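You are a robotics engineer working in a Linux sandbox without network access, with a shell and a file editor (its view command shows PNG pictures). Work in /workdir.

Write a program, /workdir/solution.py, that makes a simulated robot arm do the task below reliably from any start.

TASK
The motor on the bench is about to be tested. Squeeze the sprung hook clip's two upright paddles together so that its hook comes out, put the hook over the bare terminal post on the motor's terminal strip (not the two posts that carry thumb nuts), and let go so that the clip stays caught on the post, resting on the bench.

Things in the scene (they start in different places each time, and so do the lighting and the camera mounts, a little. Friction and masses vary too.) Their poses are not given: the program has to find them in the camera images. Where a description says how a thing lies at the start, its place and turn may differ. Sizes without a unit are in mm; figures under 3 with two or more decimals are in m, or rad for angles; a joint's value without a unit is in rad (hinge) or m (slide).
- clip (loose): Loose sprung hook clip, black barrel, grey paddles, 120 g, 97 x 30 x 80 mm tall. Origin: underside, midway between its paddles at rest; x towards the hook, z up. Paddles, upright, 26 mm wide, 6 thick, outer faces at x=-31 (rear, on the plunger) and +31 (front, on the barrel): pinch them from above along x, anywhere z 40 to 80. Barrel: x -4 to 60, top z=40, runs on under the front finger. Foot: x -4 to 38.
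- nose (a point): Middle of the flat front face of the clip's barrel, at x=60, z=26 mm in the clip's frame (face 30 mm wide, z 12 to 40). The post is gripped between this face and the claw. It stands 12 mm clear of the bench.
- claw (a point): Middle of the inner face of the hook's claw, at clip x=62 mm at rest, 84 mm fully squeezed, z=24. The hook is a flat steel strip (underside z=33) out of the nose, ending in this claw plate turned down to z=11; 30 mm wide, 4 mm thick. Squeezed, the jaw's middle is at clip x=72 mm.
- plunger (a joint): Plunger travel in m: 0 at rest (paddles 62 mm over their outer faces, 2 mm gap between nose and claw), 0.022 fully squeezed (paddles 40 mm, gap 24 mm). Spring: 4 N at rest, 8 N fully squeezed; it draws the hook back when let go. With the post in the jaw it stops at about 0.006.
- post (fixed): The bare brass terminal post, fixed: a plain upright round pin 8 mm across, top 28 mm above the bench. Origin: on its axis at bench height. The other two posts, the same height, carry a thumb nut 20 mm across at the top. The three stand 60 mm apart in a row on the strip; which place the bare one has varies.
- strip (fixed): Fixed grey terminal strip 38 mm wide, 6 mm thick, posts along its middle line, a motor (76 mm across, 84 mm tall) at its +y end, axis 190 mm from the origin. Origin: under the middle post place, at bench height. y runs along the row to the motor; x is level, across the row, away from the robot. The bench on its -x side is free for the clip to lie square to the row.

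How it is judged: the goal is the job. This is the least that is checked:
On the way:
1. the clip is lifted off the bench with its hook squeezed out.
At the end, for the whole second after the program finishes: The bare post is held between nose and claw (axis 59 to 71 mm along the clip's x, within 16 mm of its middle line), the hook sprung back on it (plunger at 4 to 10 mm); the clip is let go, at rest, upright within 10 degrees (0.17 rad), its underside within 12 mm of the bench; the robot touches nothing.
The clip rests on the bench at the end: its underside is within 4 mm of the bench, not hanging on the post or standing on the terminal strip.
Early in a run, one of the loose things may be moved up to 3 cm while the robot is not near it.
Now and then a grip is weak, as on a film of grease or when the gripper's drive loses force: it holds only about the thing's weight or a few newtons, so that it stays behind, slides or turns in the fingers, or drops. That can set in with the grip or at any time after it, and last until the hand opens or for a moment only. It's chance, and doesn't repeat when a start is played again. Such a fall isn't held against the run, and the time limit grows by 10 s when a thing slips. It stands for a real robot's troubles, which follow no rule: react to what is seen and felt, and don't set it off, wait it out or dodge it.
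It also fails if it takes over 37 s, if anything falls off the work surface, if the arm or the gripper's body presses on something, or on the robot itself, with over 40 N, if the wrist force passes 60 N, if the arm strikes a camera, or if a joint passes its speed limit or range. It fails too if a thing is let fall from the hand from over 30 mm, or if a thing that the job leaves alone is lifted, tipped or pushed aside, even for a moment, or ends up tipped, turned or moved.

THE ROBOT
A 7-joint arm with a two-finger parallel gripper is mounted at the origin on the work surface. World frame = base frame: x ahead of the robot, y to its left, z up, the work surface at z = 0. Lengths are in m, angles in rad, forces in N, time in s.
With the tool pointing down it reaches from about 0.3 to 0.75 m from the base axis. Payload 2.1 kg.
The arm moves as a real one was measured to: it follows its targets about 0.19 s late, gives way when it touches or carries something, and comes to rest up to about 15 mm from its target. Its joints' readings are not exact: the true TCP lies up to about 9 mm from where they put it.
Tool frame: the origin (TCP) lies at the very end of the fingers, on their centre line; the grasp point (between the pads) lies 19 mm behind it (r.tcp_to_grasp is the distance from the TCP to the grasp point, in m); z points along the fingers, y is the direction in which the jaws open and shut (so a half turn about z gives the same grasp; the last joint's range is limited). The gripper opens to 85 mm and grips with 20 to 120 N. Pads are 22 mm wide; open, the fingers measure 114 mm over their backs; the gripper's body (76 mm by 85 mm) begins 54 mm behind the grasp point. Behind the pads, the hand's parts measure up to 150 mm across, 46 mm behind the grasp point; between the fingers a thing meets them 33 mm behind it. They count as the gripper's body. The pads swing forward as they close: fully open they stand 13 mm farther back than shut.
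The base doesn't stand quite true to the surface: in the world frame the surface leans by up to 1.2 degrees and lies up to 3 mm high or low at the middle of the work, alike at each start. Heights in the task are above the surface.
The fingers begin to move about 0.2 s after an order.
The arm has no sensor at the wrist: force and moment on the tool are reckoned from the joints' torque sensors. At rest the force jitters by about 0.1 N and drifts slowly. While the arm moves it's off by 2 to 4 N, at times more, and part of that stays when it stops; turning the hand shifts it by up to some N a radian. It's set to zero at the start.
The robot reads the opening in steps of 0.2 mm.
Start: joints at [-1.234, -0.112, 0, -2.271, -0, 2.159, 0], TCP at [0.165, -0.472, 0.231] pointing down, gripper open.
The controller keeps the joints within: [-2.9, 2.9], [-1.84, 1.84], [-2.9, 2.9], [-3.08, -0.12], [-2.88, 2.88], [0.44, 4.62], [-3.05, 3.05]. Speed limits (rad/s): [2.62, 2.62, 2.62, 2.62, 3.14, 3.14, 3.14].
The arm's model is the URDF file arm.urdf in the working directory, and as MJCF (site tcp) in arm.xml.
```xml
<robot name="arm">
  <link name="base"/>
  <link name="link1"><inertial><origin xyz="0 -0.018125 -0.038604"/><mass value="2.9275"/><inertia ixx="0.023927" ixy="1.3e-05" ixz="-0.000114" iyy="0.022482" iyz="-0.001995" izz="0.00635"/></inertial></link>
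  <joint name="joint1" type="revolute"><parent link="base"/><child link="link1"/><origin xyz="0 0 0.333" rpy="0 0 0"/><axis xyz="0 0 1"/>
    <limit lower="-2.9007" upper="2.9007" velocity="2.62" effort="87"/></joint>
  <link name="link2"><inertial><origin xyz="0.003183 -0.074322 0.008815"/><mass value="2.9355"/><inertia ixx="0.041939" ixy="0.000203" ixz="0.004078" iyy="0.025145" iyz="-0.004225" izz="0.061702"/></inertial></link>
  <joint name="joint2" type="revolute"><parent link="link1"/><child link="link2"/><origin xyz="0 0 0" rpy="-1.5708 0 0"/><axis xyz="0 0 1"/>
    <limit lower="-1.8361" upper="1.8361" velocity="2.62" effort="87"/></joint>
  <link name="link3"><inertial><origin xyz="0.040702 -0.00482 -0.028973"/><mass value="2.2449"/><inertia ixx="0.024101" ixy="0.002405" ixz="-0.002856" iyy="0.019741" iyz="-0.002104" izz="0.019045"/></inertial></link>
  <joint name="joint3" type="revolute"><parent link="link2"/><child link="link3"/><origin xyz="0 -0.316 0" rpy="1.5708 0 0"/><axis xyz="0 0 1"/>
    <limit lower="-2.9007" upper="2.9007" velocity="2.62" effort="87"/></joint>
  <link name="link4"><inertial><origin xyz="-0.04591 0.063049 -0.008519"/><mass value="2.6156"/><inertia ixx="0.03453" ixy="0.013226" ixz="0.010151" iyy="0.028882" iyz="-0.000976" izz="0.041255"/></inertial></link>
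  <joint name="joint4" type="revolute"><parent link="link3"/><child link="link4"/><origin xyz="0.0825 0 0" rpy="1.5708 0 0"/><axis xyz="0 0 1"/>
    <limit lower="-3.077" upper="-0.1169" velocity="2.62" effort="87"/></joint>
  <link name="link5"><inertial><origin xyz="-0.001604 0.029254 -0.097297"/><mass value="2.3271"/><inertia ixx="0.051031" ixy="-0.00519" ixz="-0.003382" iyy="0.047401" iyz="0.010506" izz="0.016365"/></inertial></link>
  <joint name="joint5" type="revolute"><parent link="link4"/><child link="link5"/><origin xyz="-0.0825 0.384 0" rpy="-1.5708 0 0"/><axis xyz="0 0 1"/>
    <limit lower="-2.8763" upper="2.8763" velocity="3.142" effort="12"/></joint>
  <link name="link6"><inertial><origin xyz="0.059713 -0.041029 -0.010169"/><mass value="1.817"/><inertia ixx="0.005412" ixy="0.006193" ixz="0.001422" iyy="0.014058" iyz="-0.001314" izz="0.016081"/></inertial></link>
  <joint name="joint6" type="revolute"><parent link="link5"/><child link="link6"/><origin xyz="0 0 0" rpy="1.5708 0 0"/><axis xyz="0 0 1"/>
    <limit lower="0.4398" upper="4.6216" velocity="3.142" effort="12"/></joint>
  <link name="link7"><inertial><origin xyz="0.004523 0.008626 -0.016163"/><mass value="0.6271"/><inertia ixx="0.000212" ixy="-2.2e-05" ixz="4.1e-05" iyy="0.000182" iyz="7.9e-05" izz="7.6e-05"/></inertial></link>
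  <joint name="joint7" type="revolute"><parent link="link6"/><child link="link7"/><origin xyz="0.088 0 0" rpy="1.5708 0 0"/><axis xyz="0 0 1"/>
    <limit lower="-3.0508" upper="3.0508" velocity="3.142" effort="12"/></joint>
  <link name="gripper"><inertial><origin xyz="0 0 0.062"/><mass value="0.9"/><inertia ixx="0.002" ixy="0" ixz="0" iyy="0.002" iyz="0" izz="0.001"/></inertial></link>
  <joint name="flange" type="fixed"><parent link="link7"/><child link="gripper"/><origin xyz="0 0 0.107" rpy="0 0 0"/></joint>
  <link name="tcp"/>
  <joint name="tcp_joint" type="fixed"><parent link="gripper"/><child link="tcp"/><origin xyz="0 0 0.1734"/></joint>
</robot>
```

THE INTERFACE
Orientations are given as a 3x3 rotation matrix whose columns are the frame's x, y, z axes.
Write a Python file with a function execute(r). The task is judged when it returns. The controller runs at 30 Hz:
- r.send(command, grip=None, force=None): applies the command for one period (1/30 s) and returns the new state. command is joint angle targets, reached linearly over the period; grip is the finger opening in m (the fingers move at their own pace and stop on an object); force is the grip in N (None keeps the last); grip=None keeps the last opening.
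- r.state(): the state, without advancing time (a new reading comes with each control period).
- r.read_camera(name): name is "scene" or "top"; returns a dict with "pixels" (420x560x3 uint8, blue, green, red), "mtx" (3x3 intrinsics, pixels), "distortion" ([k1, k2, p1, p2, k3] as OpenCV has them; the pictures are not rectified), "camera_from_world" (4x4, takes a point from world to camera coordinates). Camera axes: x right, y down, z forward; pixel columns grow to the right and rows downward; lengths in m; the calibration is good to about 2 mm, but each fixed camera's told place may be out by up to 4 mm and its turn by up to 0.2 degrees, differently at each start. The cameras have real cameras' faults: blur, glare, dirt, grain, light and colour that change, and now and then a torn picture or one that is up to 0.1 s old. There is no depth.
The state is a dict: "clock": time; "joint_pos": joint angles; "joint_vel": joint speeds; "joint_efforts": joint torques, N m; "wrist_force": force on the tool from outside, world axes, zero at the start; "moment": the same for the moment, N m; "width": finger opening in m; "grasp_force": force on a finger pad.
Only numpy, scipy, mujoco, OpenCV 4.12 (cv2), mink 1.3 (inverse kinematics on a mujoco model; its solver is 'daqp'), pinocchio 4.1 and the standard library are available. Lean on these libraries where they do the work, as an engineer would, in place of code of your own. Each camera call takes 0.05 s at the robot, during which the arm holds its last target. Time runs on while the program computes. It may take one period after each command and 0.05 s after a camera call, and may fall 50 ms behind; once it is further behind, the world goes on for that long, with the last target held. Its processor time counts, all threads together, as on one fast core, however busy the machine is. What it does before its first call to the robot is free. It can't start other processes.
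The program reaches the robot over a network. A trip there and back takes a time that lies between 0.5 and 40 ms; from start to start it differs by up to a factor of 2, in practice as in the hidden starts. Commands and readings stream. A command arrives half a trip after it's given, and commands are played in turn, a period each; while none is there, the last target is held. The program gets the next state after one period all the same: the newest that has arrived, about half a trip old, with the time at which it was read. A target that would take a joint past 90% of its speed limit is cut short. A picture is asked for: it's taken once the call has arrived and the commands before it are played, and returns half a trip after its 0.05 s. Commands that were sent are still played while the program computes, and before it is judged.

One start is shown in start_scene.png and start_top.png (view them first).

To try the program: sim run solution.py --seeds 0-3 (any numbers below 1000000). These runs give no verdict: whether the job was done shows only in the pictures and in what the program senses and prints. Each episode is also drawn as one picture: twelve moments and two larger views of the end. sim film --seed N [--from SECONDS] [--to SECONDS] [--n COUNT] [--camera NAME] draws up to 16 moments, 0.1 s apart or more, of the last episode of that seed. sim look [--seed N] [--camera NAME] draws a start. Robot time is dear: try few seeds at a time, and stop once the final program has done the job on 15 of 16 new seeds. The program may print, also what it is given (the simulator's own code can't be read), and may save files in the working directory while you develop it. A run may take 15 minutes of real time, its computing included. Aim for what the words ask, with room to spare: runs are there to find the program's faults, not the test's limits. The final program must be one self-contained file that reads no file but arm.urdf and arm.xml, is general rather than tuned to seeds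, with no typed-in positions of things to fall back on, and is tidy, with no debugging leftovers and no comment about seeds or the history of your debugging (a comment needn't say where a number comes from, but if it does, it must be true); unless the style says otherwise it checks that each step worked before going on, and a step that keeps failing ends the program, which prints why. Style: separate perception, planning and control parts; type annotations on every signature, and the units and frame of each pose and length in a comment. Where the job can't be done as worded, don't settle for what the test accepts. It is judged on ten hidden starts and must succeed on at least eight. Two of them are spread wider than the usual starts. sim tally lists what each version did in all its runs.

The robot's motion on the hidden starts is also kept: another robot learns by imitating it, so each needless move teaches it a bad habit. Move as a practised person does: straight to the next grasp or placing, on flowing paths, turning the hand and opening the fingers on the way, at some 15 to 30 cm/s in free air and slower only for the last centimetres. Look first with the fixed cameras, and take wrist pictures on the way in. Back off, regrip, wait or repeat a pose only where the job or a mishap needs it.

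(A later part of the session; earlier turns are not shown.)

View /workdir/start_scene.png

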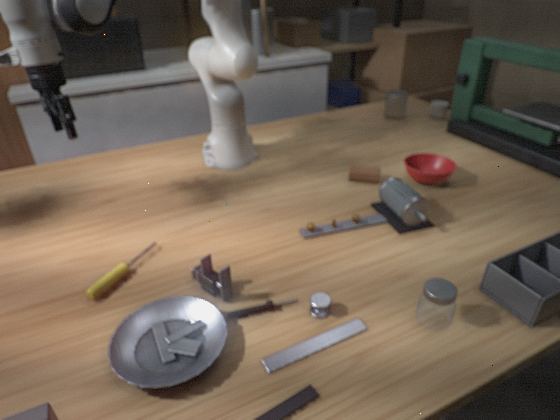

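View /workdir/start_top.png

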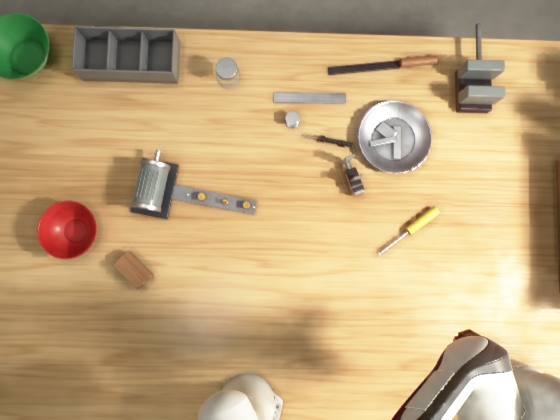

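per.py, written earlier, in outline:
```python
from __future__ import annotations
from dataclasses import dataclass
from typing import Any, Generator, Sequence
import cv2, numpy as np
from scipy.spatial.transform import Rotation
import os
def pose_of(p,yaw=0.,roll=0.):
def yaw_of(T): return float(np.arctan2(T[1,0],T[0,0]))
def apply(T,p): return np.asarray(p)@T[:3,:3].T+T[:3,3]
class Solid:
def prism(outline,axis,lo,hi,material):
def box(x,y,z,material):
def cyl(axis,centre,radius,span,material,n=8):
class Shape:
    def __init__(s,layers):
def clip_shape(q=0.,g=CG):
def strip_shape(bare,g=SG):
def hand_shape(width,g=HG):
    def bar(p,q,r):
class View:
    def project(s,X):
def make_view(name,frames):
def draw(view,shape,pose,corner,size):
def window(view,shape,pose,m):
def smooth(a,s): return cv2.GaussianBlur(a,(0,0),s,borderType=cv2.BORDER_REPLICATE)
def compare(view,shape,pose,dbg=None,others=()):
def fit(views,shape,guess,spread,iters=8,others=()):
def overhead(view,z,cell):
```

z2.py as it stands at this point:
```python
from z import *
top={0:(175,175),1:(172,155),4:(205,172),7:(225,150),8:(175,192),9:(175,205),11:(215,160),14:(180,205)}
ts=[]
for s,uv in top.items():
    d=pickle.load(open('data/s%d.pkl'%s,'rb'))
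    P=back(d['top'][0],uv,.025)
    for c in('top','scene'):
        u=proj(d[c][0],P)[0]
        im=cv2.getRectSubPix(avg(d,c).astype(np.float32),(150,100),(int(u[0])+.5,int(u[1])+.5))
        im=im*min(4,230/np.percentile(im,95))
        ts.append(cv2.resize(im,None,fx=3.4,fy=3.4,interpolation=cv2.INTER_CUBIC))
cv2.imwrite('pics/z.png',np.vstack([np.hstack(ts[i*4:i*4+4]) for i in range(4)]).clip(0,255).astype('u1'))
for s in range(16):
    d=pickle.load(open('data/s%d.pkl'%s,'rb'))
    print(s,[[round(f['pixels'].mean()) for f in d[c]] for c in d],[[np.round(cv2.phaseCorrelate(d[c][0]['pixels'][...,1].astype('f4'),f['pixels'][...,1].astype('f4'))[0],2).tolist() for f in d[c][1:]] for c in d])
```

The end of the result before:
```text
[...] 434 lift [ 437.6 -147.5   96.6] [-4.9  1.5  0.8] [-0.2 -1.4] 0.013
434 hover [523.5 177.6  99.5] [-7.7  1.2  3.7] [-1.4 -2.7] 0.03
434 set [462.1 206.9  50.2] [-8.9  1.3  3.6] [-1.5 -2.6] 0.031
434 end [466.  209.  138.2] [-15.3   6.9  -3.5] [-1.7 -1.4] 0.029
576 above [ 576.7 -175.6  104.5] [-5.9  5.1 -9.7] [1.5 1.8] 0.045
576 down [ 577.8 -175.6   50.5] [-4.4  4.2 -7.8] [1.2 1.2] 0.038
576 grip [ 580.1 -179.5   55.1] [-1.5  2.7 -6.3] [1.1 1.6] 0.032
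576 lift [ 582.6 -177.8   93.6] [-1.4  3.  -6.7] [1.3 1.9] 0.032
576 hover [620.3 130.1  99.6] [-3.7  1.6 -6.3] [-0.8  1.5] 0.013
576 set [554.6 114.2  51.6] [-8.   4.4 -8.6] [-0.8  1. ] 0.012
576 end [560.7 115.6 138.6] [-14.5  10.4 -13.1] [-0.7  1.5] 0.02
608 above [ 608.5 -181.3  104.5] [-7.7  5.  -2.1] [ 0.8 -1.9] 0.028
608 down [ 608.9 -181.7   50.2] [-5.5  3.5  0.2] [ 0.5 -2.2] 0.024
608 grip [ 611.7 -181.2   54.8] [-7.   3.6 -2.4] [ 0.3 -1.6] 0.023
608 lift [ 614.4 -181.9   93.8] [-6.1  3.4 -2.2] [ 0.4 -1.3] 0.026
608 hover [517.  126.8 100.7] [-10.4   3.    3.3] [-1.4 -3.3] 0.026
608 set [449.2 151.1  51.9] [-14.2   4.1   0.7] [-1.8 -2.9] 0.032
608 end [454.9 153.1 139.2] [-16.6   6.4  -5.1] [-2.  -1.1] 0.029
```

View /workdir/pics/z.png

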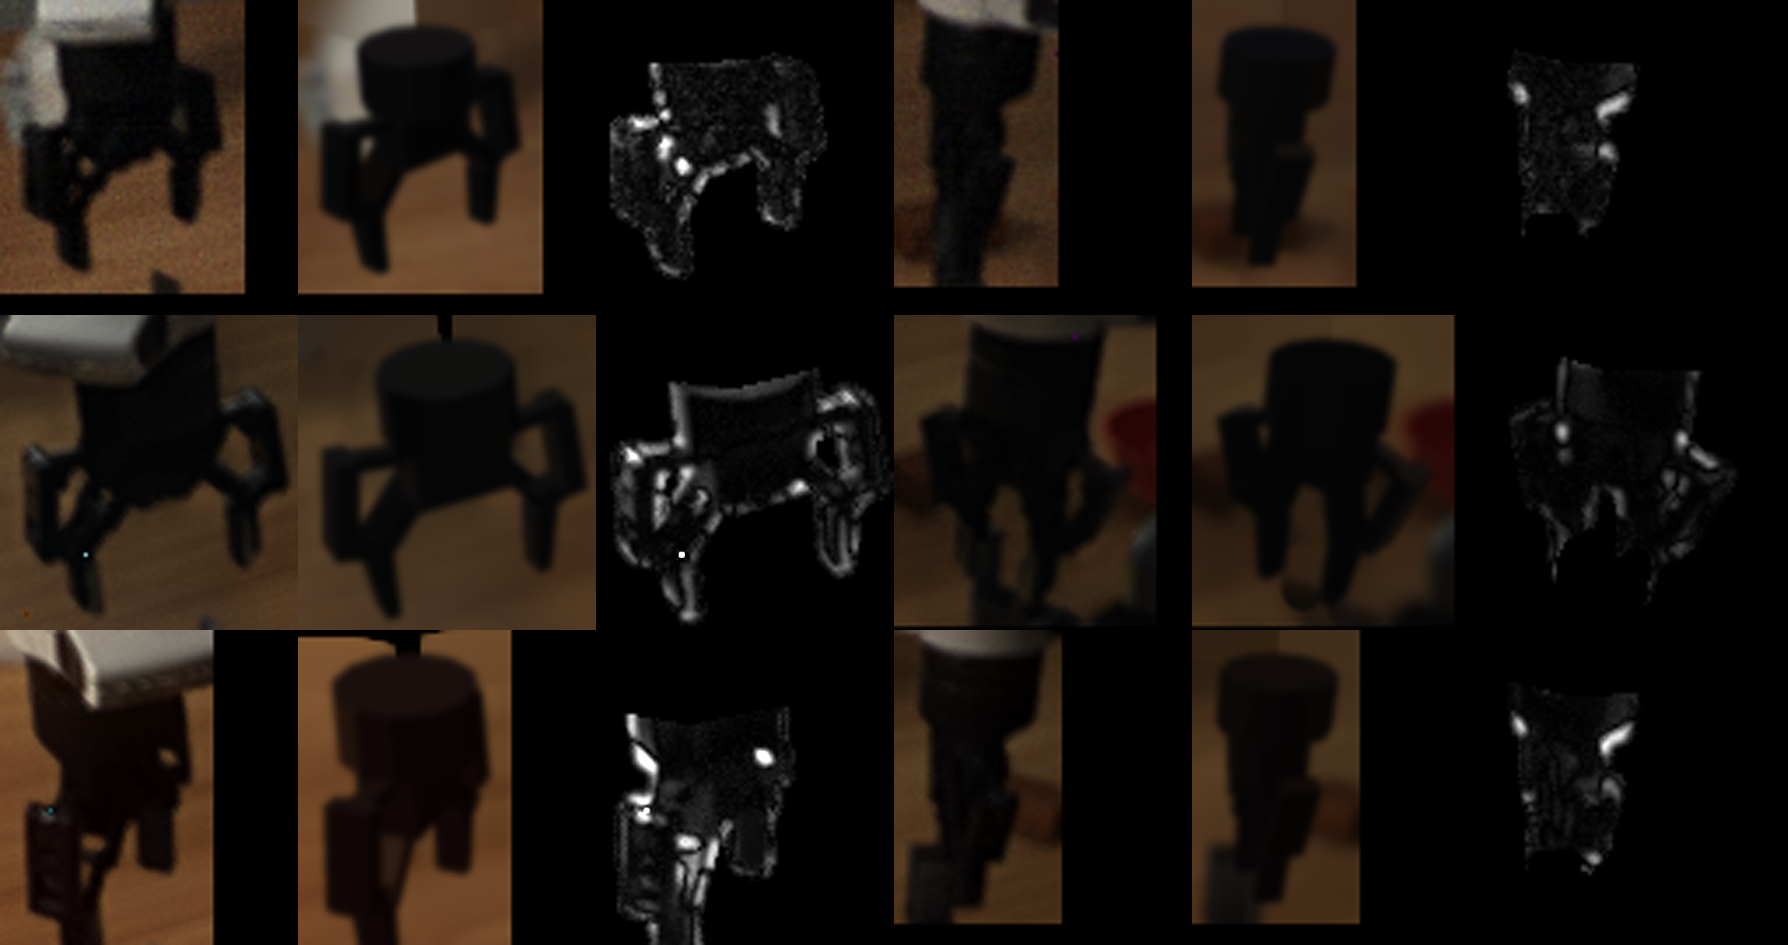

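```bash
cd /workdir; cat > t7.py <<'E'
from per import *
import per,pickle
np.set_printoptions(suppress=True,linewidth=220,precision=2)
R,bare=pickle.load(open('data/R2.pkl','rb'))
DD={s:pickle.load(open('data/s%d.pkl'%s,'rb')) for s in range(16)}
for s,d in DD.items():
  for c in d:
    g=[smooth(f['pixels'].mean(2).astype('f4'),1) for f in d[c]];g=[cv2.Sobel(x,-1,1,0) for x in g];m=np.median(g,0)
    for i,x in enumerate(g):
        cc=np.array([np.corrcoef(x[k:k+30].ravel(),m[k:k+30].ravel())[0,1] for k in range(0,420,30)])
        ref=np.median([[np.corrcoef(y[k:k+30].ravel(),m[k:k+30].ravel())[0,1] for k in range(0,420,30)] for y in g],0)
        if (ref-cc).max()>.15:print('odd',s,c,i,cc)
per.GAMMA=1
VV={s:[make_view(c,DD[s][c][:2]) for c in('scene','top')] for s in DD}
def mk(k,mode):
  def overhead(view,z,cell):
    size=np.round((AREA[1]-AREA[0])/cell).astype(int)
    Hm=view.P@np.array([[cell,0,AREA[0,0]],[0,cell,AREA[0,1]],[0,0,z],[0,0,1]])
    im=cv2.warpPerspective(smooth(view.image,.6),Hm,tuple(size),flags=cv2.INTER_LINEAR|cv2.WARP_INVERSE_MAP,borderMode=cv2.BORDER_REPLICATE)
    bg=cv2.medianBlur(im.astype(np.uint8),int(.2/cell)|1).astype('f4')
    L=(im-bg)/(bg.mean(2,keepdims=True)+8)*1.6
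    return View(np.dstack([np.minimum(L.mean(2),.3),k*(L[...,0]-L[...,2])]),np.linalg.inv(Hm)@view.P,view.eye,.8)
  return overhead
for k in(.25,.5):
  per.overhead=mk(k,0);per.CONTRAST[:]=[[-1,1.0*k],[-.5,1.0*k],[-.25,k],[-.3,-.1*k]];m=[];m2=[];fl=[]
  for s,V in VV.items():
    cs=search(V,clip_shape(),[pose_of([.52,-.15,0],y) for y in np.radians(np.arange(0,360,15))],.03,.005,5)
    ok=[np.linalg.norm((p-R[s]['clip'][1])[:3,3])<.015 and (p[:3,0]@R[s]['clip'][1][:3,0])>.9 for p,c in cs]
    m.append(cs[0][1]-cs[1][1] if ok[0] else -1)
    ss=search(V,strip_shape(-1),[pose_of([.55,0.1,0],y) for y in np.radians(np.arange(-84,85,7))],.006,.007,2)
    m2.append(ss[0][1]-ss[1][1] if np.linalg.norm((ss[0][0]-R[s]['strip'][1])[:3,3])<.02 else -1)
    if k==.5:
        W=[View(v.image**2/255,v.P,v.eye,v.blur) for v in V]
        print(s,[(int(o),round(c,2),np.round(np.array(fit(W,clip_shape(),p,[.02,.02,.01,1e-5,1e-5,.3],10)[1],float),2).tolist()) for o,(p,c) in zip(ok,cs)])
  print(k,np.array(m),np.array(m2))
per.GAMMA=2
for n in(434,576,608):
    L,P,c,s,sg=pickle.load(open('data/probe_%d.pkl'%n,'rb'))
    HG.update({'ft': 7.6, 'fb': 14, 'fw': 8.9, 'sw': 13.4, 'sr': 5, 'cw': 11.6, 'cr': 6, 'dw': 5.7, 'dr': 3.9, 'ow': 7.9, 'orr': 6, 'bz': -114.8, 'pz': -78.8, 'px': 15.9, 'py': 27.2, 'br': 35.4, 'top': -150})
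    v=make_view('scene',P['above'][0]['scene']);p,e=fit([v],clip_shape(),c,[.03,.03,1e-5,1e-5,1e-5,.3],40);print(n,'moved',(p-c)[:3,3]*1e3,np.degrees(yaw_of(p)-yaw_of(c)),e)
    for k in('grip','lift','hover','set'):
        fr,st=P[k];T=min(L,key=lambda l:abs(l[3]['clock']-st['clock']))[4];v=make_view('scene',fr['scene'])
        if k=='grip':gz=T[2,3]-c[2,3]
        C=T@np.array([[0,sg,0,0],[sg,0,0,-sg*.0115],[0,0,-1,gz],[0,0,0,1]])
        H=fit([v],hand_shape(st['width']),T,[.004]*3+[.002]*3,15,[(WRIST,T),(clip_shape(.022),C)])[0]
        p,e=fit([v],clip_shape(.022),C,[.02,.02,1e-5,.03,.02,.02],30,[(hand_shape(st['width']),H)])
        print('  ',k,'world',(p-C)[:3,3]*1e3,'clip',C[:3,:3].T@(p-C)[:3,3]*1e3,'rot',Rotation.from_matrix(C[:3,:3].T@p[:3,:3]).as_rotvec(degrees=True),e,round(np.degrees(yaw_of(C))))
E
OMP_NUM_THREADS=1 python3 t7.py
```

```text
odd 9 top 2 [0.57 0.95 0.97 0.93 0.84 0.96 0.95 0.97 0.95 0.93 0.82 0.93 0.95 0.95]
0.25 [0.08 0.13 0.09 0.06 0.08 0.1  0.17 0.06 0.06 0.11 0.07 0.08 0.05 0.06 0.06 0.13] [0.11 0.12 0.12 0.09 0.07 0.11 0.12 0.08 0.06 0.07 0.16 0.14 0.04 0.05 0.1  0.07]
0 [(1, 0.95, [0.04, 0.05]), (0, 0.84, [0.23, 0.18]), (0, 0.71, [0.18, 0.13]), (0, 0.67, [0.21, 0.79]), (0, 0.67, [0.31, 0.38])]
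1 [(1, 1.0, [0.02, 0.13]), (0, 0.84, [0.19, 0.58]), (0, 0.8, [0.23, 0.33]), (0, 0.71, [0.27, 0.89]), (0, 0.68, [0.42, 0.92])]
2 [(1, 0.93, [0.01, 0.03]), (0, 0.81, [0.36, 0.18]), (0, 0.75, [0.99, 0.23]), (0, 0.73, [0.24, 0.45]), (0, 0.73, [0.77, 0.22])]
3 [(1, 0.83, [0.01, 0.06]), (0, 0.73, [0.22, 0.31]), (0, 0.68, [0.25, 0.45]), (0, 0.66, [0.29, 0.13]), (0, 0.65, [0.39, 0.37])]
4 [(1, 0.95, [0.02, 0.02]), (0, 0.84, [0.21, 0.21]), (0, 0.73, [0.14, 0.26]), (0, 0.71, [0.38, 0.18]), (0, 0.69, [0.14, 0.43])]
5 [(1, 0.95, [0.07, 0.04]), (0, 0.83, [0.31, 0.51]), (0, 0.75, [0.31, 0.27]), (0, 0.7, [0.3, 0.46]), (0, 0.69, [0.37, 1.65])]
6 [(1, 1.01, [0.01, 0.17]), (0, 0.83, [0.24, 0.43]), (0, 0.79, [0.23, 0.47]), (0, 0.77, [0.18, 0.59]), (0, 0.73, [0.12, 0.56])]
7 [(1, 0.96, [0.01, 0.05]), (0, 0.87, [0.08, 0.1]), (0, 0.71, [0.3, 0.17]), (0, 0.71, [0.09, 0.31]), (0, 0.7, [0.33, 0.79])]
8 [(1, 0.91, [0.02, 0.05]), (0, 0.82, [0.18, 0.27]), (0, 0.7, [0.66, 0.36]), (0, 0.68, [0.2, 0.37]), (0, 0.67, [0.32, 0.37])]
9 [(1, 0.88, [0.04, 0.15]), (0, 0.72, [0.27, 0.24]), (0, 0.65, [0.25, 0.61]), (0, 0.65, [0.25, 0.22]), (0, 0.64, [0.4, 0.36])]
10 [(1, 0.87, [0.01, 0.04]), (0, 0.77, [0.14, 0.25]), (0, 0.72, [0.11, 0.5]), (0, 0.68, [0.35, 0.63]), (0, 0.66, [0.47, 0.32])]
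11 [(1, 0.81, [0.01, 0.1]), (0, 0.69, [0.38, 0.34]), (0, 0.68, [0.21, 0.68]), (0, 0.65, [0.41, 0.71]), (0, 0.63, [0.31, 1.05])]
12 [(1, 0.89, [0.02, 0.16]), (0, 0.82, [0.32, 0.57]), (0, 0.73, [0.34, 1.16]), (0, 0.72, [0.35, 1.08]), (0, 0.72, [0.29, 0.54])]
13 [(1, 0.94, [0.04, 0.07]), (0, 0.85, [0.23, 0.25]), (0, 0.73, [0.32, 0.44]), (0, 0.72, [0.18, 0.3]), (0, 0.71, [0.26, 0.33])]
14 [(1, 0.89, [0.02, 0.05]), (0, 0.83, [0.31, 0.19]), (0, 0.72, [0.11, 0.14]), (0, 0.7, [0.43, 0.14]), (0, 0.66, [0.43, 0.14])]
15 [(1, 0.99, [0.02, 0.1]), (0, 0.83, [0.38, 0.51]), (0, 0.77, [0.13, 0.4]), (0, 0.74, [0.2, 1.62]), (0, 0.73, [0.22, 0.85])]
0.5 [0.12 0.16 0.12 0.09 0.11 0.12 0.18 0.09 0.09 0.15 0.1  0.12 0.07 0.09 0.06 0.16] [0.16 0.18 0.15 0.19 0.2  0.17 0.18 0.16 0.17 0.09 0.18 0.21 0.12 0.14 0.15 0.15]
434 moved [-0.2 -0.2 -0. ] 0.11806398482147343 (np.float32(0.035682842),)
   grip world [-1.31  2.12 -0.  ] clip [-2.42 -0.58  0.02] rot [ 0.58 -1.26 -0.84] (np.float32(0.02924997),) -72
   lift world [-5.97  4.43 -0.  ] clip [-6.09 -4.26  0.16] rot [-0.48  0.29 -0.55] (np.float32(0.028890805),) -72
   hover world [-8.04  9.1  -0.  ] clip [-11.04   5.04   0.  ] rot [ 1.24  0.54 -2.12] (np.float32(0.0232969),) -24
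   set world [-4.72  5.07 -0.  ] clip [-6.3   2.87 -0.04] rot [ 0.75  0.02 -1.26] (np.float32(0.029799474),) -23
576 moved [-0.36 -0.16 -0.  ] 0.12381205068719166 (np.float32(0.025820574),)
   grip world [-0.38  3.77 -0.  ] clip [-3.76 -0.41  0.03] rot [ 1.6  -1.1  -2.33] (np.float32(0.027595438),) -90
   lift world [-2.3   4.19 -0.  ] clip [-4.18 -2.32  0.09] rot [ 0.44 -0.77 -1.38] (np.float32(0.028331595),) -90
   hover world [-10.38  16.03  -0.  ] clip [-5.52 18.28  0.04] rot [ 3.69 -1.14 -1.57] (np.float32(0.026981404),) 16
   set world [-9.48 12.44 -0.  ] clip [-5.63 14.59 -0.14] rot [ 1.96 -0.5  -1.27] (np.float32(0.021910846),) 16
608 moved [ 0.59 -8.91  0.  ] -0.31716928775321146 (np.float32(0.11177352),)
   grip world [-10.79  -0.22  -0.  ] clip [6.98 8.23 0.1 ] rot [0.65 3.29 1.15] (np.float32(0.44993633),) 131
   lift world [-12.82   1.39   0.  ] clip [9.52 8.68 0.32] rot [-0.08  1.31  0.91] (np.float32(0.49962315),) 131
   hover world [-22.41  13.19   0.  ] clip [-25.59   4.62   0.04] rot [1.19 1.18 0.86] (np.float32(0.38438988),) -20
   set world [ 1.6  10.64  0.  ] clip [-2.18 10.54 -0.02] rot [ 3.05  1.04 -0.6 ] (np.float32(0.09256249),) -20
```

```bash
cd /workdir; cat > part1.py <<'E'
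"""Catch the sprung hook clip on the bare post of the motor's terminal strip.

Perception fits solid models of the clip, the strip and the hand to the fixed cameras' pictures.
Planning turns what was seen into poses for the hand. Control moves the arm and checks each step.

Units are m, rad, N and s, except that the solid models are drawn up in mm. A pose is a 4x4 matrix
from a thing's own frame (as the task describes it) to the world frame. The cameras and the joint
readings disagree about the world frame by some mm: poses are as the cameras see them, except for
those called `tcp` or `station`, which are as the joint readings have them.
"""
from __future__ import annotations

import time
from collections import deque
from dataclasses import dataclass
from typing import Any, Callable, Sequence

import cv2
import mink
import mujoco
import numpy as np
from scipy.spatial.transform import Rotation

Array = np.ndarray
Span = tuple[float, float]

MM = 1e-3
PERIOD = 1 / 30  # s
UP = np.array([0.0, 0.0, 1.0])  # world frame

# The clip: m, clip frame.
PADDLE_SPAN = 0.062  # over the paddles' outer faces, at rest
PADDLE_TOP = 0.080
FULL_TRAVEL = 0.022  # of the plunger, fully squeezed
CAUGHT_TRAVEL = 0.006  # of the plunger, with the post in the jaw
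JAW_X = 0.072  # middle of the jaw, fully squeezed
CAUGHT_X = 0.064  # axis of the caught post

# The strip: m, strip frame.
POST_PLACES = (-0.060, 0.0, 0.060)  # y of the three posts


def pose_of(position: Sequence[float] | Array, yaw: float = 0.0, roll: float = 0.0) -> Array:
    """Pose at `position` (m), rolled about x and then turned about z (rad)."""
    pose = np.eye(4)
    pose[:3, :3] = Rotation.from_euler("xz", [roll, yaw]).as_matrix()
    pose[:3, 3] = position
    return pose


def yaw_of(pose: Array) -> float:
    """Heading of a pose's x axis (rad, world frame)."""
    return float(np.arctan2(pose[1, 0], pose[0, 0]))


def apply(pose: Array, points: Sequence[float] | Array) -> Array:
    """Points (m) taken from a pose's own frame to the frame that the pose is given in."""
    return np.asarray(points) @ pose[:3, :3].T + pose[:3, 3]


def wrap(angle: float) -> float:
    """The same direction, within half a turn of zero (rad)."""
    return (angle + np.pi) % (2 * np.pi) - np.pi


# ----------------------------------------------------------------------------------------------
# Perception: solid models
# ----------------------------------------------------------------------------------------------

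BLACK, GREY, STEEL, BRASS = range(4)


@dataclass
class Solid:
    """A convex solid; each face's corners (m, model frame) run anticlockwise from outside."""
    faces: list[Array]
    material: int


def prism(outline: Array, axis: int, span: Span, material: int) -> Solid:
    """An anticlockwise outline in the two axes after `axis`, drawn out over `span` (all mm)."""
    low, high = (np.roll(np.c_[np.full(len(outline), end), outline], axis, 1) * MM for end in span)
    sides = np.stack([low, np.roll(low, -1, 0), np.roll(high, -1, 0), high], 1)
    return Solid([low[::-1], high, *sides], material)


def box(x: Span, y: Span, z: Span, material: int) -> Solid:
    """A box over the given spans (mm)."""
    return prism(np.array([[x[0], y[0]], [x[1], y[0]], [x[1], y[1]], [x[0], y[1]]]), 2, z, material)


def cylinder(axis: int, centre: Span, radius: float, span: Span, material: int) -> Solid:
    """A cylinder (mm) as a prism of the same section area."""
    sides = 8 if radius < 15 else 16
    pitch = 2 * np.pi / sides
    angles = (np.arange(sides) + 0.5) * pitch
    rim = radius * np.sqrt(pitch / np.sin(pitch)) * np.c_[np.cos(angles), np.sin(angles)]
    return prism(centre + rim, axis, span, material)


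class Shape:
    """Solids gathered into arrays for drawing (m, model frame)."""

    def __init__(self, solids: list[Solid]) -> None:
        faces = [face for solid in solids for face in solid.faces]
        self.corners = np.vstack(faces)
        # For each face: where its corners start, its solid, its material and its plane.
        self.starts = np.cumsum([0] + [len(face) for face in faces])
        self.solid = np.array([i for i, solid in enumerate(solids) for _ in solid.faces])
        self.material = np.array([solid.material for solid in solids])[self.solid]
        a, b, c = (self.corners[self.starts[:-1] + k] for k in range(3))
        normals = np.cross(b - a, c - b)
        self.normals = normals / np.linalg.norm(normals, axis=1, keepdims=True)
        self.offsets = (self.normals * a).sum(1)
        # Faces of one material that look the same way share one colour in a picture.
        kinds = np.c_[self.material, np.round(2 * self.normals)] @ 8.0 ** np.arange(4)
        self.shade = np.unique(kinds, return_inverse=True)[1]
        # For each solid: its bounding box.
        firsts = self.starts[np.searchsorted(self.solid, np.arange(len(solids)))]
        self.low = np.minimum.reduceat(self.corners, firsts)
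        self.high = np.maximum.reduceat(self.corners, firsts)

    def back_to_front(self, eye: Array) -> list[int]:
        """The faces turned towards `eye` (m, model frame), in painter's order."""
        above = self.low[:, None] >= self.high[None] - 1e-6
        nearer = (above & (eye > self.high) | above.transpose(1, 0, 2) & (eye < self.low)).any(2)
        hides = nearer & ~nearer.T
        rank = np.zeros(len(hides))
        for _ in hides:
            rank = (hides * (rank + 1)).max(1)
        shown = np.flatnonzero(self.normals @ eye > self.offsets)
        return shown[np.argsort(rank[self.solid[shown]], kind="stable")].tolist()


Body = tuple[Shape, Array]  # a shape and its pose


def clip_shape(travel: float) -> Shape:
    """The clip with its plunger pushed in by `travel` (m). Figures: mm, clip frame."""
    t = travel / MM
    wide, paddle = (-15, 15), (-13, 13)
    barrel = np.array([[-12, 12], [12, 12], [15, 15], [15, 37], [12, 40], [-12, 40], [-15, 37],
                       [-15, 15]])
    return Shape([
        box((-4, 38), wide, (0, 12), BLACK),  # foot
        prism(barrel, 0, (-4, 43.5), BLACK),
        prism(barrel, 0, (43.5, 47), GREY),  # light band round the barrel
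        prism(barrel, 0, (47, 60), BLACK),
        box((25, 31), paddle, (40, 80), GREY),  # front paddle
        box((t - 31, t - 25), paddle, (3, 80), GREY),  # rear paddle
        cylinder(0, (0, 27), 6, (t - 27, -4), STEEL),  # plunger
        box((60, t + 62), wide, (33, 37), STEEL),  # hook
        box((t + 62, t + 66), wide, (11, 37), STEEL),  # claw
    ])


def strip_shape(bare: int | None) -> Shape:
    """Strip, posts and motor, with no nut on post number `bare`. Figures: mm, strip frame."""
    solids = [
        box((-19, 19), (-84, 140), (0, 6), GREY),  # strip
        box((-56, 72), (140, 236), (0, 8), BLACK),  # motor's base plate
        cylinder(0, (190, 46.5), 38, (-53, 61), STEEL),  # motor
    ]
    for number, place in enumerate(POST_PLACES):
        axis = (0, place / MM)
        solids += [cylinder(2, axis, 7, (6, 9), BRASS), cylinder(2, axis, 4, (9, 14), BRASS),
                   cylinder(2, axis, 4 if number == bare else 10, (14, 28), BRASS)]
    return Shape(solids)


def bar(start: Array, end: Array, half_width: float) -> Array:
    """Outline of a link between two pivots (mm)."""
    along = (end - start) / np.linalg.norm(end - start) * half_width
    across = np.array([-along[1], along[0]])
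    start, end = start - 0.7 * along, end + 0.7 * along
    return np.array([start - across, end - across, end + across, start + across])


def hand_shape(opening: float) -> Shape:
    """The gripper at `opening` (m), each finger a four-bar linkage. Figures: mm, tool frame."""
    half = opening / MM / 2
    inner, outer = np.array([13.2, -101.7]), np.array([30.6, -107.7])  # pivots in the body (y, z)
    link, crank, coupler = 57.5, 31.7, 47.6
    knuckle = inner + [half - 5.7, np.sqrt(link**2 - (half - 5.7) ** 2)]
    heel = knuckle + [18, -6.5]
    reach = np.linalg.norm(heel - outer)
    u = (heel - outer) / reach
    along = (reach**2 + crank**2 - coupler**2) / (2 * reach)
    elbow = outer + along * u + np.sqrt(crank**2 - along**2) * np.array([u[1], -u[0]])
    finger = [half, knuckle[1]] + np.array([[0, 5], [14, 5], [7.5, 44.5], [0, 44.5]])
    parts = [(finger, 10), (bar(inner, knuckle, 5), 14), (bar(outer, elbow, 4), 6),
             (bar(elbow, heel, 6), 12), (bar(heel, knuckle, 6), 8)]  # outline, half depth in x
    return Shape([prism((outline * [side, 1])[::side], 0, (-depth, depth), BLACK)
                  for outline, depth in parts for side in (1, -1)]
                 + [cylinder(2, (0, 0), 36, (-150, -115), BLACK),
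                    box((-16, 16), (-27, 27), (-115, -79), BLACK)])


WRIST = Shape([cylinder(2, (0, 0), 70, (-230, -172), GREY)])  # envelope; mm, tool frame


# ----------------------------------------------------------------------------------------------
# Perception: finding the models in pictures
# ----------------------------------------------------------------------------------------------

FINE = 4  # drawn samples per pixel, each way
BLUR = {"scene": 1.05, "top": 0.75}  # px
# Blue, green and red mixed into brightness and two colour differences.
COLOUR_MIX = np.array([[0.33, 0.34, 0.33], [0.9, 0, -0.9], [-0.3, 0.6, -0.3]], np.float32).T
# How much brighter and how much bluer than the wooden bench each material looks.
CONTRAST = np.array([[-1, 1], [-0.5, 1], [-0.25, 1], [-0.3, -0.1]], np.float32)


@dataclass
class View:
    """An undistorted picture and the pinhole camera that took it."""
    image: Array
    projection: Array  # 3x4, world frame (m) to pixels
    eye: Array  # the camera's place: m, world frame
    blur: float  # px

    def project(self, points: Array) -> Array:
        """Pixels of points given in m in the world frame."""
        scaled = points @ self.projection[:, :3].T + self.projection[:, 3]
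        return scaled[..., :2] / scaled[..., 2:]

    def across(self, point: Array) -> Array:
        """Two unit rows (world frame) square to the line of sight to `point` (m, world frame)."""
        return np.linalg.svd((point - self.eye)[None])[2][1:]

    def window(self, body: Body, margin: int) -> tuple[Array, Array]:
        """Low and high corners (px) of a box round a body."""
        pixels = self.project(apply(body[1], body[0].corners)).round().astype(int)
        return pixels.min(0) - margin, pixels.max(0) + margin + 1

    def draw(self, body: Body, low: Array, high: Array) -> Array:
        """The face (from 1; 0 is none) shown at each fine sample of a window (px)."""
        shape, pose = body
        samples = (self.project(apply(pose, shape.corners)) - low + 0.5) * FINE - 0.5
        sixteenths = np.round(samples * 16).astype(np.int32)
        labels = np.zeros((high - low)[::-1] * FINE, np.uint8)
        for face in shape.back_to_front(apply(np.linalg.inv(pose), self.eye)):
            corners = sixteenths[shape.starts[face]:shape.starts[face + 1]]
            cv2.fillConvexPoly(labels, corners, face + 1, cv2.LINE_8, 4)
        return labels


@dataclass
class Sighting:
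    """A fitted pose, and the share of the contrast there that the model leaves unexplained."""
    pose: Array
    misfit: float


def smooth(image: Array, sigma: float) -> Array:
    """Gaussian blur (`sigma` in px)."""
    blurred = cv2.GaussianBlur(image.astype(np.float32, copy=False), (0, 0), sigma,
                               borderType=cv2.BORDER_REPLICATE)
    return blurred.reshape(image.shape)


def fill_in(image: Array, known: Array) -> Array:
    """A smooth image that carries the `known` pixels' values on into the others."""
    weighted = np.dstack([image, np.ones(known.shape, np.float32)]) * known[..., None]
    spread = smooth(weighted, 1.5) + 1e-3 * cv2.blur(weighted, (21, 21))
    return spread[..., :-1] / (spread[..., -1:] + 1e-12)


def coverage(shape: Shape, labels: Array, blur: float) -> Array:
    """The share of each pixel that each of a drawn shape's shades covers."""
    height, width = labels.shape[0] // FINE, labels.shape[1] // FINE
    rows, columns = np.nonzero(labels)
    shades = shape.shade[labels[rows, columns] - 1]
    renumber = np.cumsum(np.bincount(shades, minlength=1) > 0)
    count = max(renumber[-1], 1)
    cells = (rows // FINE * width + columns // FINE) * count + renumber[shades] - 1
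    hits = np.bincount(cells, minlength=height * width * count).reshape(height, width, count)
    return smooth(hits, blur) / FINE**2


def pixel_flow(view: View, body: Body, labels: Array, low: Array, used: Array) -> Array:
    """How each used pixel moves (n x 2 x 6) as a body shifts and turns (m, rad; world axes)."""
    shape, pose = body
    matrix = view.projection[:, :3]
    faces = labels[FINE // 2::FINE, FINE // 2::FINE].astype(int) - 1
    pixels = np.dstack(np.indices(faces.shape)[::-1]) + low
    rays = np.dstack([pixels, np.ones(faces.shape)]) @ np.linalg.inv(matrix).T
    gaps = shape.offsets - shape.normals @ apply(np.linalg.inv(pose), view.eye)
    slopes = np.minimum((rays @ pose[:3, :3] * shape.normals[faces]).sum(2), -1e-6)
    limits = np.sort((apply(pose, shape.corners) - view.eye) @ matrix[2])[[0, -1]]
    depth = np.clip(gaps[faces] / slopes, *limits).astype(np.float32)
    depth = np.clip(fill_in(depth, faces >= 0)[used], *limits)
    levers = view.eye + rays[used] * depth - pose[:3, 3]
    by_shift = (matrix[:2] - pixels[used][..., None] * matrix[2]) / depth[..., None]
    return np.dstack([by_shift, np.cross(levers[:, None], by_shift)])


def compare(view: View, body: Body, others: Sequence[Body] = ()) -> tuple[Array, Array, float]:
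    """Compare a body, in the colours that suit best, with a picture, leaving out the `others`.

    Returns the normal equations for a shift and turn (m, rad; world axes), and the misfit.
    """
    unseen = np.zeros((6, 6)), np.zeros(6), 1.0
    low, high = np.clip(view.window(body, 6), 0, view.image.shape[1::-1])
    if (high - low).min() < 12:
        return unseen
    image = view.image[low[1]:high[1], low[0]:high[0]]
    labels = view.draw(body, low, high)
    cover = coverage(body[0], labels, view.blur)
    alpha = cover.sum(2)
    clear = np.ones(alpha.shape, bool)
    for other in others:
        hidden = view.draw(other, low, high)[FINE // 2::FINE, FINE // 2::FINE] > 0
        clear &= smooth(hidden, view.blur) < 0.04
    used = clear & (alpha >= 0.02)
    if used.sum() < 50:
        return unseen

    backdrop = fill_in(image, clear & ~used)[used]
    shares, inside = cover[used], alpha[used]
    own_light = image[used] - (1 - inside[:, None]) * backdrop
    mean_colour = inside @ own_light / (inside @ inside)
    weights = np.ones(len(shares))
    for _ in range(2):
        weighted = shares.T * weights
        gram = weighted @ shares + 0.3 * np.eye(len(weighted))
        colours = np.linalg.solve(gram, weighted @ own_light + 0.3 * mean_colour)
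        residual = (own_light - shares @ colours) @ COLOUR_MIX
        errors = (residual**2).sum(1)
        noise = np.median(errors) + 1
        weights = 1 / (1 + errors / (9 * noise))

    painted = cover @ colours.astype(np.float32)
    slopes = np.dstack([(cv2.Sobel(painted, -1, *axis, ksize=1)[used]
                         - cv2.Sobel(alpha, -1, *axis, ksize=1)[used, None] * backdrop)
                        @ COLOUR_MIX / 2 for axis in ((1, 0), (0, 1))])
    jacobian = -(slopes @ pixel_flow(view, body, labels, low, used)).reshape(len(shares), -1)
    # What a change of colours would explain as well says nothing about the pose.
    jacobian = (jacobian - shares @ np.linalg.solve(gram, weighted @ jacobian)).reshape(-1, 6)
    # Neighbouring pixels err alike, so each counts for a tenth.
    trusted = jacobian.T * np.repeat(0.1 * weights / noise, 3)
    contrast = (((image[used] - backdrop) @ COLOUR_MIX) ** 2).sum() + 1
    return trusted @ jacobian, trusted @ residual.ravel(), float((errors.sum() + 1) / contrast)


def fit(views: Sequence[View], guess: Body, freedoms: Array, pace: Callable[[], None],
        others: Sequence[Body] = ()) -> Sighting:
    """Refine a body's pose by Gauss-Newton steps, calling `pace` between pieces of work.

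    Each row of `freedoms` is a likely error of the guess: shift and turn (m, rad; world axes).
    """
    shape, start = guess
    pose, amounts = start.copy(), np.zeros(len(freedoms))
    for _ in range(12):
        matrix, vector, misfits = np.eye(len(freedoms)), -amounts, []
        for view in views:
            hessian, gradient, misfit = compare(view, (shape, pose), others)
            matrix = matrix + freedoms @ hessian @ freedoms.T
            vector = vector + freedoms @ gradient
            misfits.append(misfit)
            pace()
        step = np.linalg.solve(matrix, vector)
        amounts = amounts + step
        change = amounts @ freedoms
        pose[:3, 3] = start[:3, 3] + change[:3]
        pose[:3, :3] = Rotation.from_rotvec(change[3:]).as_matrix() @ start[:3, :3]
        if (np.abs(step @ freedoms) < np.repeat([0.15 * MM, 0.003], 3)).all():
            break
    return Sighting(pose, float(np.exp(np.log(misfits).mean())))


def plan_view(view: View, area: Array, cell: float, height: float) -> View:
    """The picture laid on a level plane, as its contrast with the bench in brightness and blue.

    `area` holds the low and high (x, y); `cell` is a pixel's size, `height` the plane's z (m, world).
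    """
    (x, y), size = area[0], np.round((area[1] - area[0]) / cell).astype(int)
    warp = view.projection @ np.array([[cell, 0, x], [0, cell, y], [0, 0, height], [0, 0, 1]])
    image = np.sqrt(255 * cv2.warpPerspective(
        smooth(view.image, 0.6), warp, size.tolist(),
        flags=cv2.INTER_LINEAR | cv2.WARP_INVERSE_MAP, borderMode=cv2.BORDER_REPLICATE))
    bench = cv2.medianBlur(image.astype(np.uint8), int(0.2 / cell) | 1).astype(np.float32)
    excess = 1.6 * (image - bench) / (bench.mean(2, keepdims=True) + 8)
    contrast = np.dstack([np.minimum(excess.mean(2), 0.3), excess[..., 0] - excess[..., 2]])
    return View(contrast, np.linalg.inv(warp) @ view.projection, view.eye, 0.8)


def likeness(plan: View, body: Body) -> Array:
    """Normalised correlation of a plan view with a body, for its origin moved to each cell."""
    low, high = plan.window(body, 4)
    palette = np.vstack([np.zeros(2, np.float32), CONTRAST[body[0].material]])
    drawn = palette[plan.draw(body, low, high)[1::2, 1::2]]
    template = smooth(cv2.resize(drawn, (high - low).tolist(), interpolation=cv2.INTER_AREA),
                      plan.blur)
    mask = cv2.dilate((np.abs(template).sum(2) > 0.1).astype(np.float32), np.ones((5, 5)))
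    # Only part of the mean is taken off, so that being darker and bluer than wood counts too.
    centring = 0.7
    template = (template - centring * template.sum((0, 1)) / mask.sum()) * mask[..., None]
    anchor = (np.array(plan.image.shape[1::-1]) // 2 - low).tolist()

    def correlate(image: Array, kernel: Array) -> Array:
        return cv2.filter2D(image, -1, kernel, anchor=anchor, borderType=cv2.BORDER_CONSTANT)

    bright, blue = cv2.split(plan.image)
    match = correlate(bright, template[..., 0]) + correlate(blue, template[..., 1])
    means = (correlate(bright, mask) ** 2 + correlate(blue, mask) ** 2) / mask.sum()
    energy = correlate(bright**2 + blue**2, mask) - centring * (2 - centring) * means
    score = match / np.sqrt((energy + 0.01 * mask.sum()) * (template**2).sum())
    return score + cv2.dilate(score, np.ones((3, 3)))  # the views may disagree by a cell


def search(views: Sequence[View], shape: Shape, area: Array, cell: float, yaws: Array,
           floor: float, pace: Callable[[], None]) -> list[Array]:
    """The likeliest poses of an upright shape, best first.

    It stands at z = `floor` within `area`, which is tried in steps of `cell` (m, world frame).
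    """
    middle = area[0] + np.round((area[1] - area[0]) / cell) // 2 * cell
    scores = [0.0] * len(yaws)
    for view in views:
        plan = plan_view(view, area, cell, floor + np.median(shape.corners[:, 2]))
        for k, yaw in enumerate(yaws):
            scores[k] += likeness(plan, (shape, pose_of([*middle, floor], yaw)))
            pace()
    score, poses, apart = np.array(scores), [], int(0.03 / cell)
    for _ in range(4):
        k, row, column = np.unravel_index(score.argmax(), score.shape)
        poses.append(pose_of([*(area[0] + cell * np.array([column, row])), floor], yaws[k]))
        score[np.cos(yaws - yaws[k]) > 0.8, max(row - apart, 0):row + apart,
              max(column - apart, 0):column + apart] = -np.inf
    return poses


def make_view(name: str, frames: Sequence[dict[str, Any]]) -> View:
    """The mean of a camera's frames, undistorted, in values proportional to light (0 to 255)."""
    first = frames[0]
    light = np.mean([frame["pixels"] for frame in frames], 0, np.float32) ** 2 / 255
    extrinsics = first["camera_from_world"]
    return View(cv2.undistort(light, first["mtx"], first["distortion"]),
                first["mtx"] @ extrinsics[:3], np.linalg.inv(extrinsics)[:3, 3], BLUR[name])
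E
cat > t8.py <<'E'
from part1 import *
import pickle
cv2.setNumThreads(1)
np.set_printoptions(suppress=True,linewidth=220,precision=1)
no=lambda:None
def overlay(v,bodies,c,size=(90,110),k=5):
    lo=v.project(c).astype(int)-np.array(size)//2;lo=np.clip(lo,0,np.array([560,420])-size);hi=lo+size
    im=np.sqrt(255*v.image[lo[1]:hi[1],lo[0]:hi[0]]);im=cv2.resize(im*200/np.percentile(im,90),None,fx=4,fy=4,interpolation=cv2.INTER_CUBIC).clip(0,255).astype('u1')
    for b,col in zip(bodies,[(0,255,0),(255,255,0),(255,0,255)]):
        cv2.drawContours(im,cv2.findContours((v.draw(b,lo,hi)>0).astype('u1'),cv2.RETR_LIST,cv2.CHAIN_APPROX_NONE)[0],-1,col,1)
    return im
if __name__=='__main__':
  R,bare=pickle.load(open('data/R2.pkl','rb'));AREA=np.array([[.2,-.55],[.85,.55]])
  F=np.diag([.02,.02,.01,0,0,.3])
  for s in range(16):
    d=pickle.load(open('data/s%d.pkl'%s,'rb'));t=time.time();V=[make_view(c,d[c][:2]) for c in('scene','top')];t0=time.time()
    c=search(V,clip_shape(0),AREA,.005,np.radians(np.arange(0,360,15)),0,no)[0];t1=time.time();c=fit(V,(clip_shape(0),c),F,no);t2=time.time()
    p=search(V,strip_shape(None),AREA,.007,np.radians(np.arange(-84,85,7)),0,no)[0];t3=time.time();p=fit(V,(strip_shape(None),p),F,no);t4=time.time()
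    print(s,np.diff([t,t0,t1,t2,t3,t4])*1e3,c.pose[:3,3]*1e3,round(c.misfit,3),p.pose[:3,3]*1e3,round(p.misfit,3))
  ts=[]
  for n in(434,576,608):
    L,P,c,s,sg=pickle.load(open('data/probe_%d.pkl'%n,'rb'))
    v=make_view('scene',P['above'][0]['scene']);g=search([v],clip_shape(0),c[:2,3]+[[-.12],[.12]],.004,yaw_of(c)+np.array([-.2,0,.2]),c[2,3],no)[0]
    p=fit([v],(clip_shape(0),g),F*[1,1,0,1,1,1],no);print(n,'moved',(p.pose-c)[:3,3]*1e3,np.degrees(yaw_of(p.pose)-yaw_of(c)),p.misfit);gy=(np.linalg.inv(c)@p.pose)[1,3]
    for k in('grip','lift','hover','set'):
        fr,st=P[k];T=min(L,key=lambda l:abs(l[3]['clock']-st['clock']))[4];v=make_view('scene',fr['scene'])
        if k=='grip':gz=T[2,3]-c[2,3]
        G=np.array([[0,sg,0,sg*gy],[sg,0,0,-sg*.0115],[0,0,-1,gz],[0,0,0,1]]);C=T@G
        H=fit([v],(hand_shape(st['width']),T),np.c_[v.across(T[:3,3])*.01,np.zeros((2,3))],no,[(WRIST,T),(clip_shape(.022),C)])
        p=fit([v],(clip_shape(.022),C),np.diag([.02,.02,0,.02,.02,.02]),no,[(hand_shape(st['width']),H.pose)]);e=p.misfit;p=p.pose
        print('  ',k,'hand',(H.pose-T)[:3,3]*1e3,round(H.misfit,3),'world',(p-C)[:3,3]*1e3,'rot',Rotation.from_matrix(C[:3,:3].T@p[:3,:3]).as_rotvec(degrees=True),round(e,3),T[:3,2]*57.3)
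        ts.append(overlay(v,[(clip_shape(.022),p),(hand_shape(st['width']),H.pose)],T[:3,3]))
  cv2.imwrite('pics/z.png',np.vstack([np.hstack(ts[i*4:i*4+4]) for i in range(3)]))
E
OMP_NUM_THREADS=1 python3 t8.py
```

View /workdir/pics/z.png

```text
0 [ 15.3 395.8  26.8 339.3 100.4] [ 441.8 -169.5   -2.7] 0.171 [578.2 152.7  -2.3] 0.059
1 [  9.8 401.   34.2 343.9 127.4] [ 575.1 -174.8   -7.4] 0.06 [678.4 147.7 -11.9] 0.044
2 [  7.6 401.3  29.4 339.4  82.2] [ 608.1 -180.7    2.5] 0.02 [575.2 106.1   0.5] 0.063
3 [  8.  414.7  36.9 350.4  91.4] [ 594.6 -193.6   -1. ] 0.029 [582.1 118.5  -4.4] 0.087
4 [  8.5 413.2  25.5 354.2  74.4] [550.6 -98.    2. ] 0.021 [600.5  73.   -1.3] 0.094
5 [  7.8 404.8  34.2 347.2 104.2] [ 518.7 -126.7   -1.3] 0.054 [591.4 191.1  -4.7] 0.155
6 [  8.  406.4  42.3 338.9  62.8] [ 505.  -100.8    2.2] 0.045 [584.6 -54.9  -0.8] 0.068
7 [ 10.7 397.5  28.4 348.2 115. ] [ 504.1 -133.4    0.6] 0.021 [656.9  44.7  -4. ] 0.054
8 [  8.3 396.6  23.2 333.1 104.4] [595.5 -82.6  -6.1] 0.027 [574.2 157.8  -9.3] 0.184
9 [ 10.1 393.5  28.4 334.6  65.2] [ 523.1 -168.6    0.4] 0.076 [561.8 179.9   0.7] 0.073
10 [  9.6 389.8  23.2 339.8  75.6] [ 510.4 -257.5   -1.7] 0.018 [584.8  98.6  -5.8] 0.07
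11 [  7.5 391.5  21.5 335.6 136.8] [ 491.7 -228.    -4.8] 0.031 [581.   78.5  -8.2] 0.049
12 [  9.8 391.   50.1 331.2 170.9] [ 460.7 -301.2   -6.4] 0.059 [687.9 197.5 -11.7] 0.114
13 [  7.2 385.7  26.4 325.   66. ] [ 474.4 -153.2    1.8] 0.057 [566.1 150.5  -1.6] 0.116
14 [ 10.8 378.2  28.6 320.3 104.1] [ 561.3 -261.4    1.8] 0.033 [569.  161.3  -2.1] 0.128
15 [  8.2 378.6  26.1 327.7  66.7] [ 471.6 -218.3   -0.6] 0.042 [514.3 156.9  -4.9] 0.078
434 moved [-0.2 -0.4  0. ] 0.20437714329992135 0.03540467924853206
   grip hand [-2.1 -0.2  3.1] 0.021 world [-1.4  2.7  0. ] rot [ 0.6 -1.1 -1. ] 0.032 [  0.6  -0.2 -57.3]
   lift hand [-1.7  0.1  3. ] 0.021 world [-6.   4.8  0. ] rot [-0.7  0.5 -0.3] 0.036 [  1.2  -0.4 -57.3]
   hover hand [-6.6  0.3 10.3] 0.033 world [-8.3  9.8  0. ] rot [ 1.3  0.5 -2.3] 0.024 [ -0.   -0.1 -57.3]
   set hand [-7.1 -0.2 10.2] 0.039 world [-4.   4.9  0. ] rot [ 1.  -0.2 -1.3] 0.029 [ -1.   -0.5 -57.3]
576 moved [-0.4 -0.4  0. ] 0.4204374038306103 0.026414115440781524
   grip hand [ 2.7  0.3 -3.1] 0.052 world [0.3 4.2 0. ] rot [ 2.4 -1.  -2.5] 0.027 [  0.6  -0.4 -57.3]
   lift hand [ 3.1  0.4 -3.8] 0.064 world [-1.7  4.1  0. ] rot [ 0.5 -0.7 -1.4] 0.028 [  1.3  -0.5 -57.3]
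   hover hand [ 1.  -2.4 -4. ] 0.024 world [-10.8  15.9   0. ] rot [ 2.5 -1.3 -1.8] 0.028 [ -0.   -0.2 -57.3]
   set hand [ 0.2 -2.1 -2.4] 0.023 world [-9.5 12.5  0. ] rot [ 1.7 -0.6 -1.3] 0.024 [ -1.4  -0.4 -57.3]
608 moved [14.5 10.3  0. ] -0.016197851166328645 0.012073238714304844
   grip hand [-2.2  1.7  3.4] 0.044 world [-5.8  7.3  0. ] rot [-0.8 -1.9 -1. ] 0.028 [  0.5  -0.2 -57.3]
   lift hand [-1.7  1.7  2.9] 0.051 world [-9.3  7.6  0. ] rot [ 0.3  0.1 -1.7] 0.016 [  1.4  -0.5 -57.3]
   hover hand [-6.5 -0.4  9.1] 0.03 world [-12.1   4.8   0. ] rot [ 1.   0.4 -4.5] 0.014 [  0.1  -0.  -57.3]
   set hand [-8.7 -0.3 12.3] 0.024 world [-12.5   1.1   0. ] rot [-0.7  0.4 -4.2] 0.012 [  0.3   0.1 -57.3]
```

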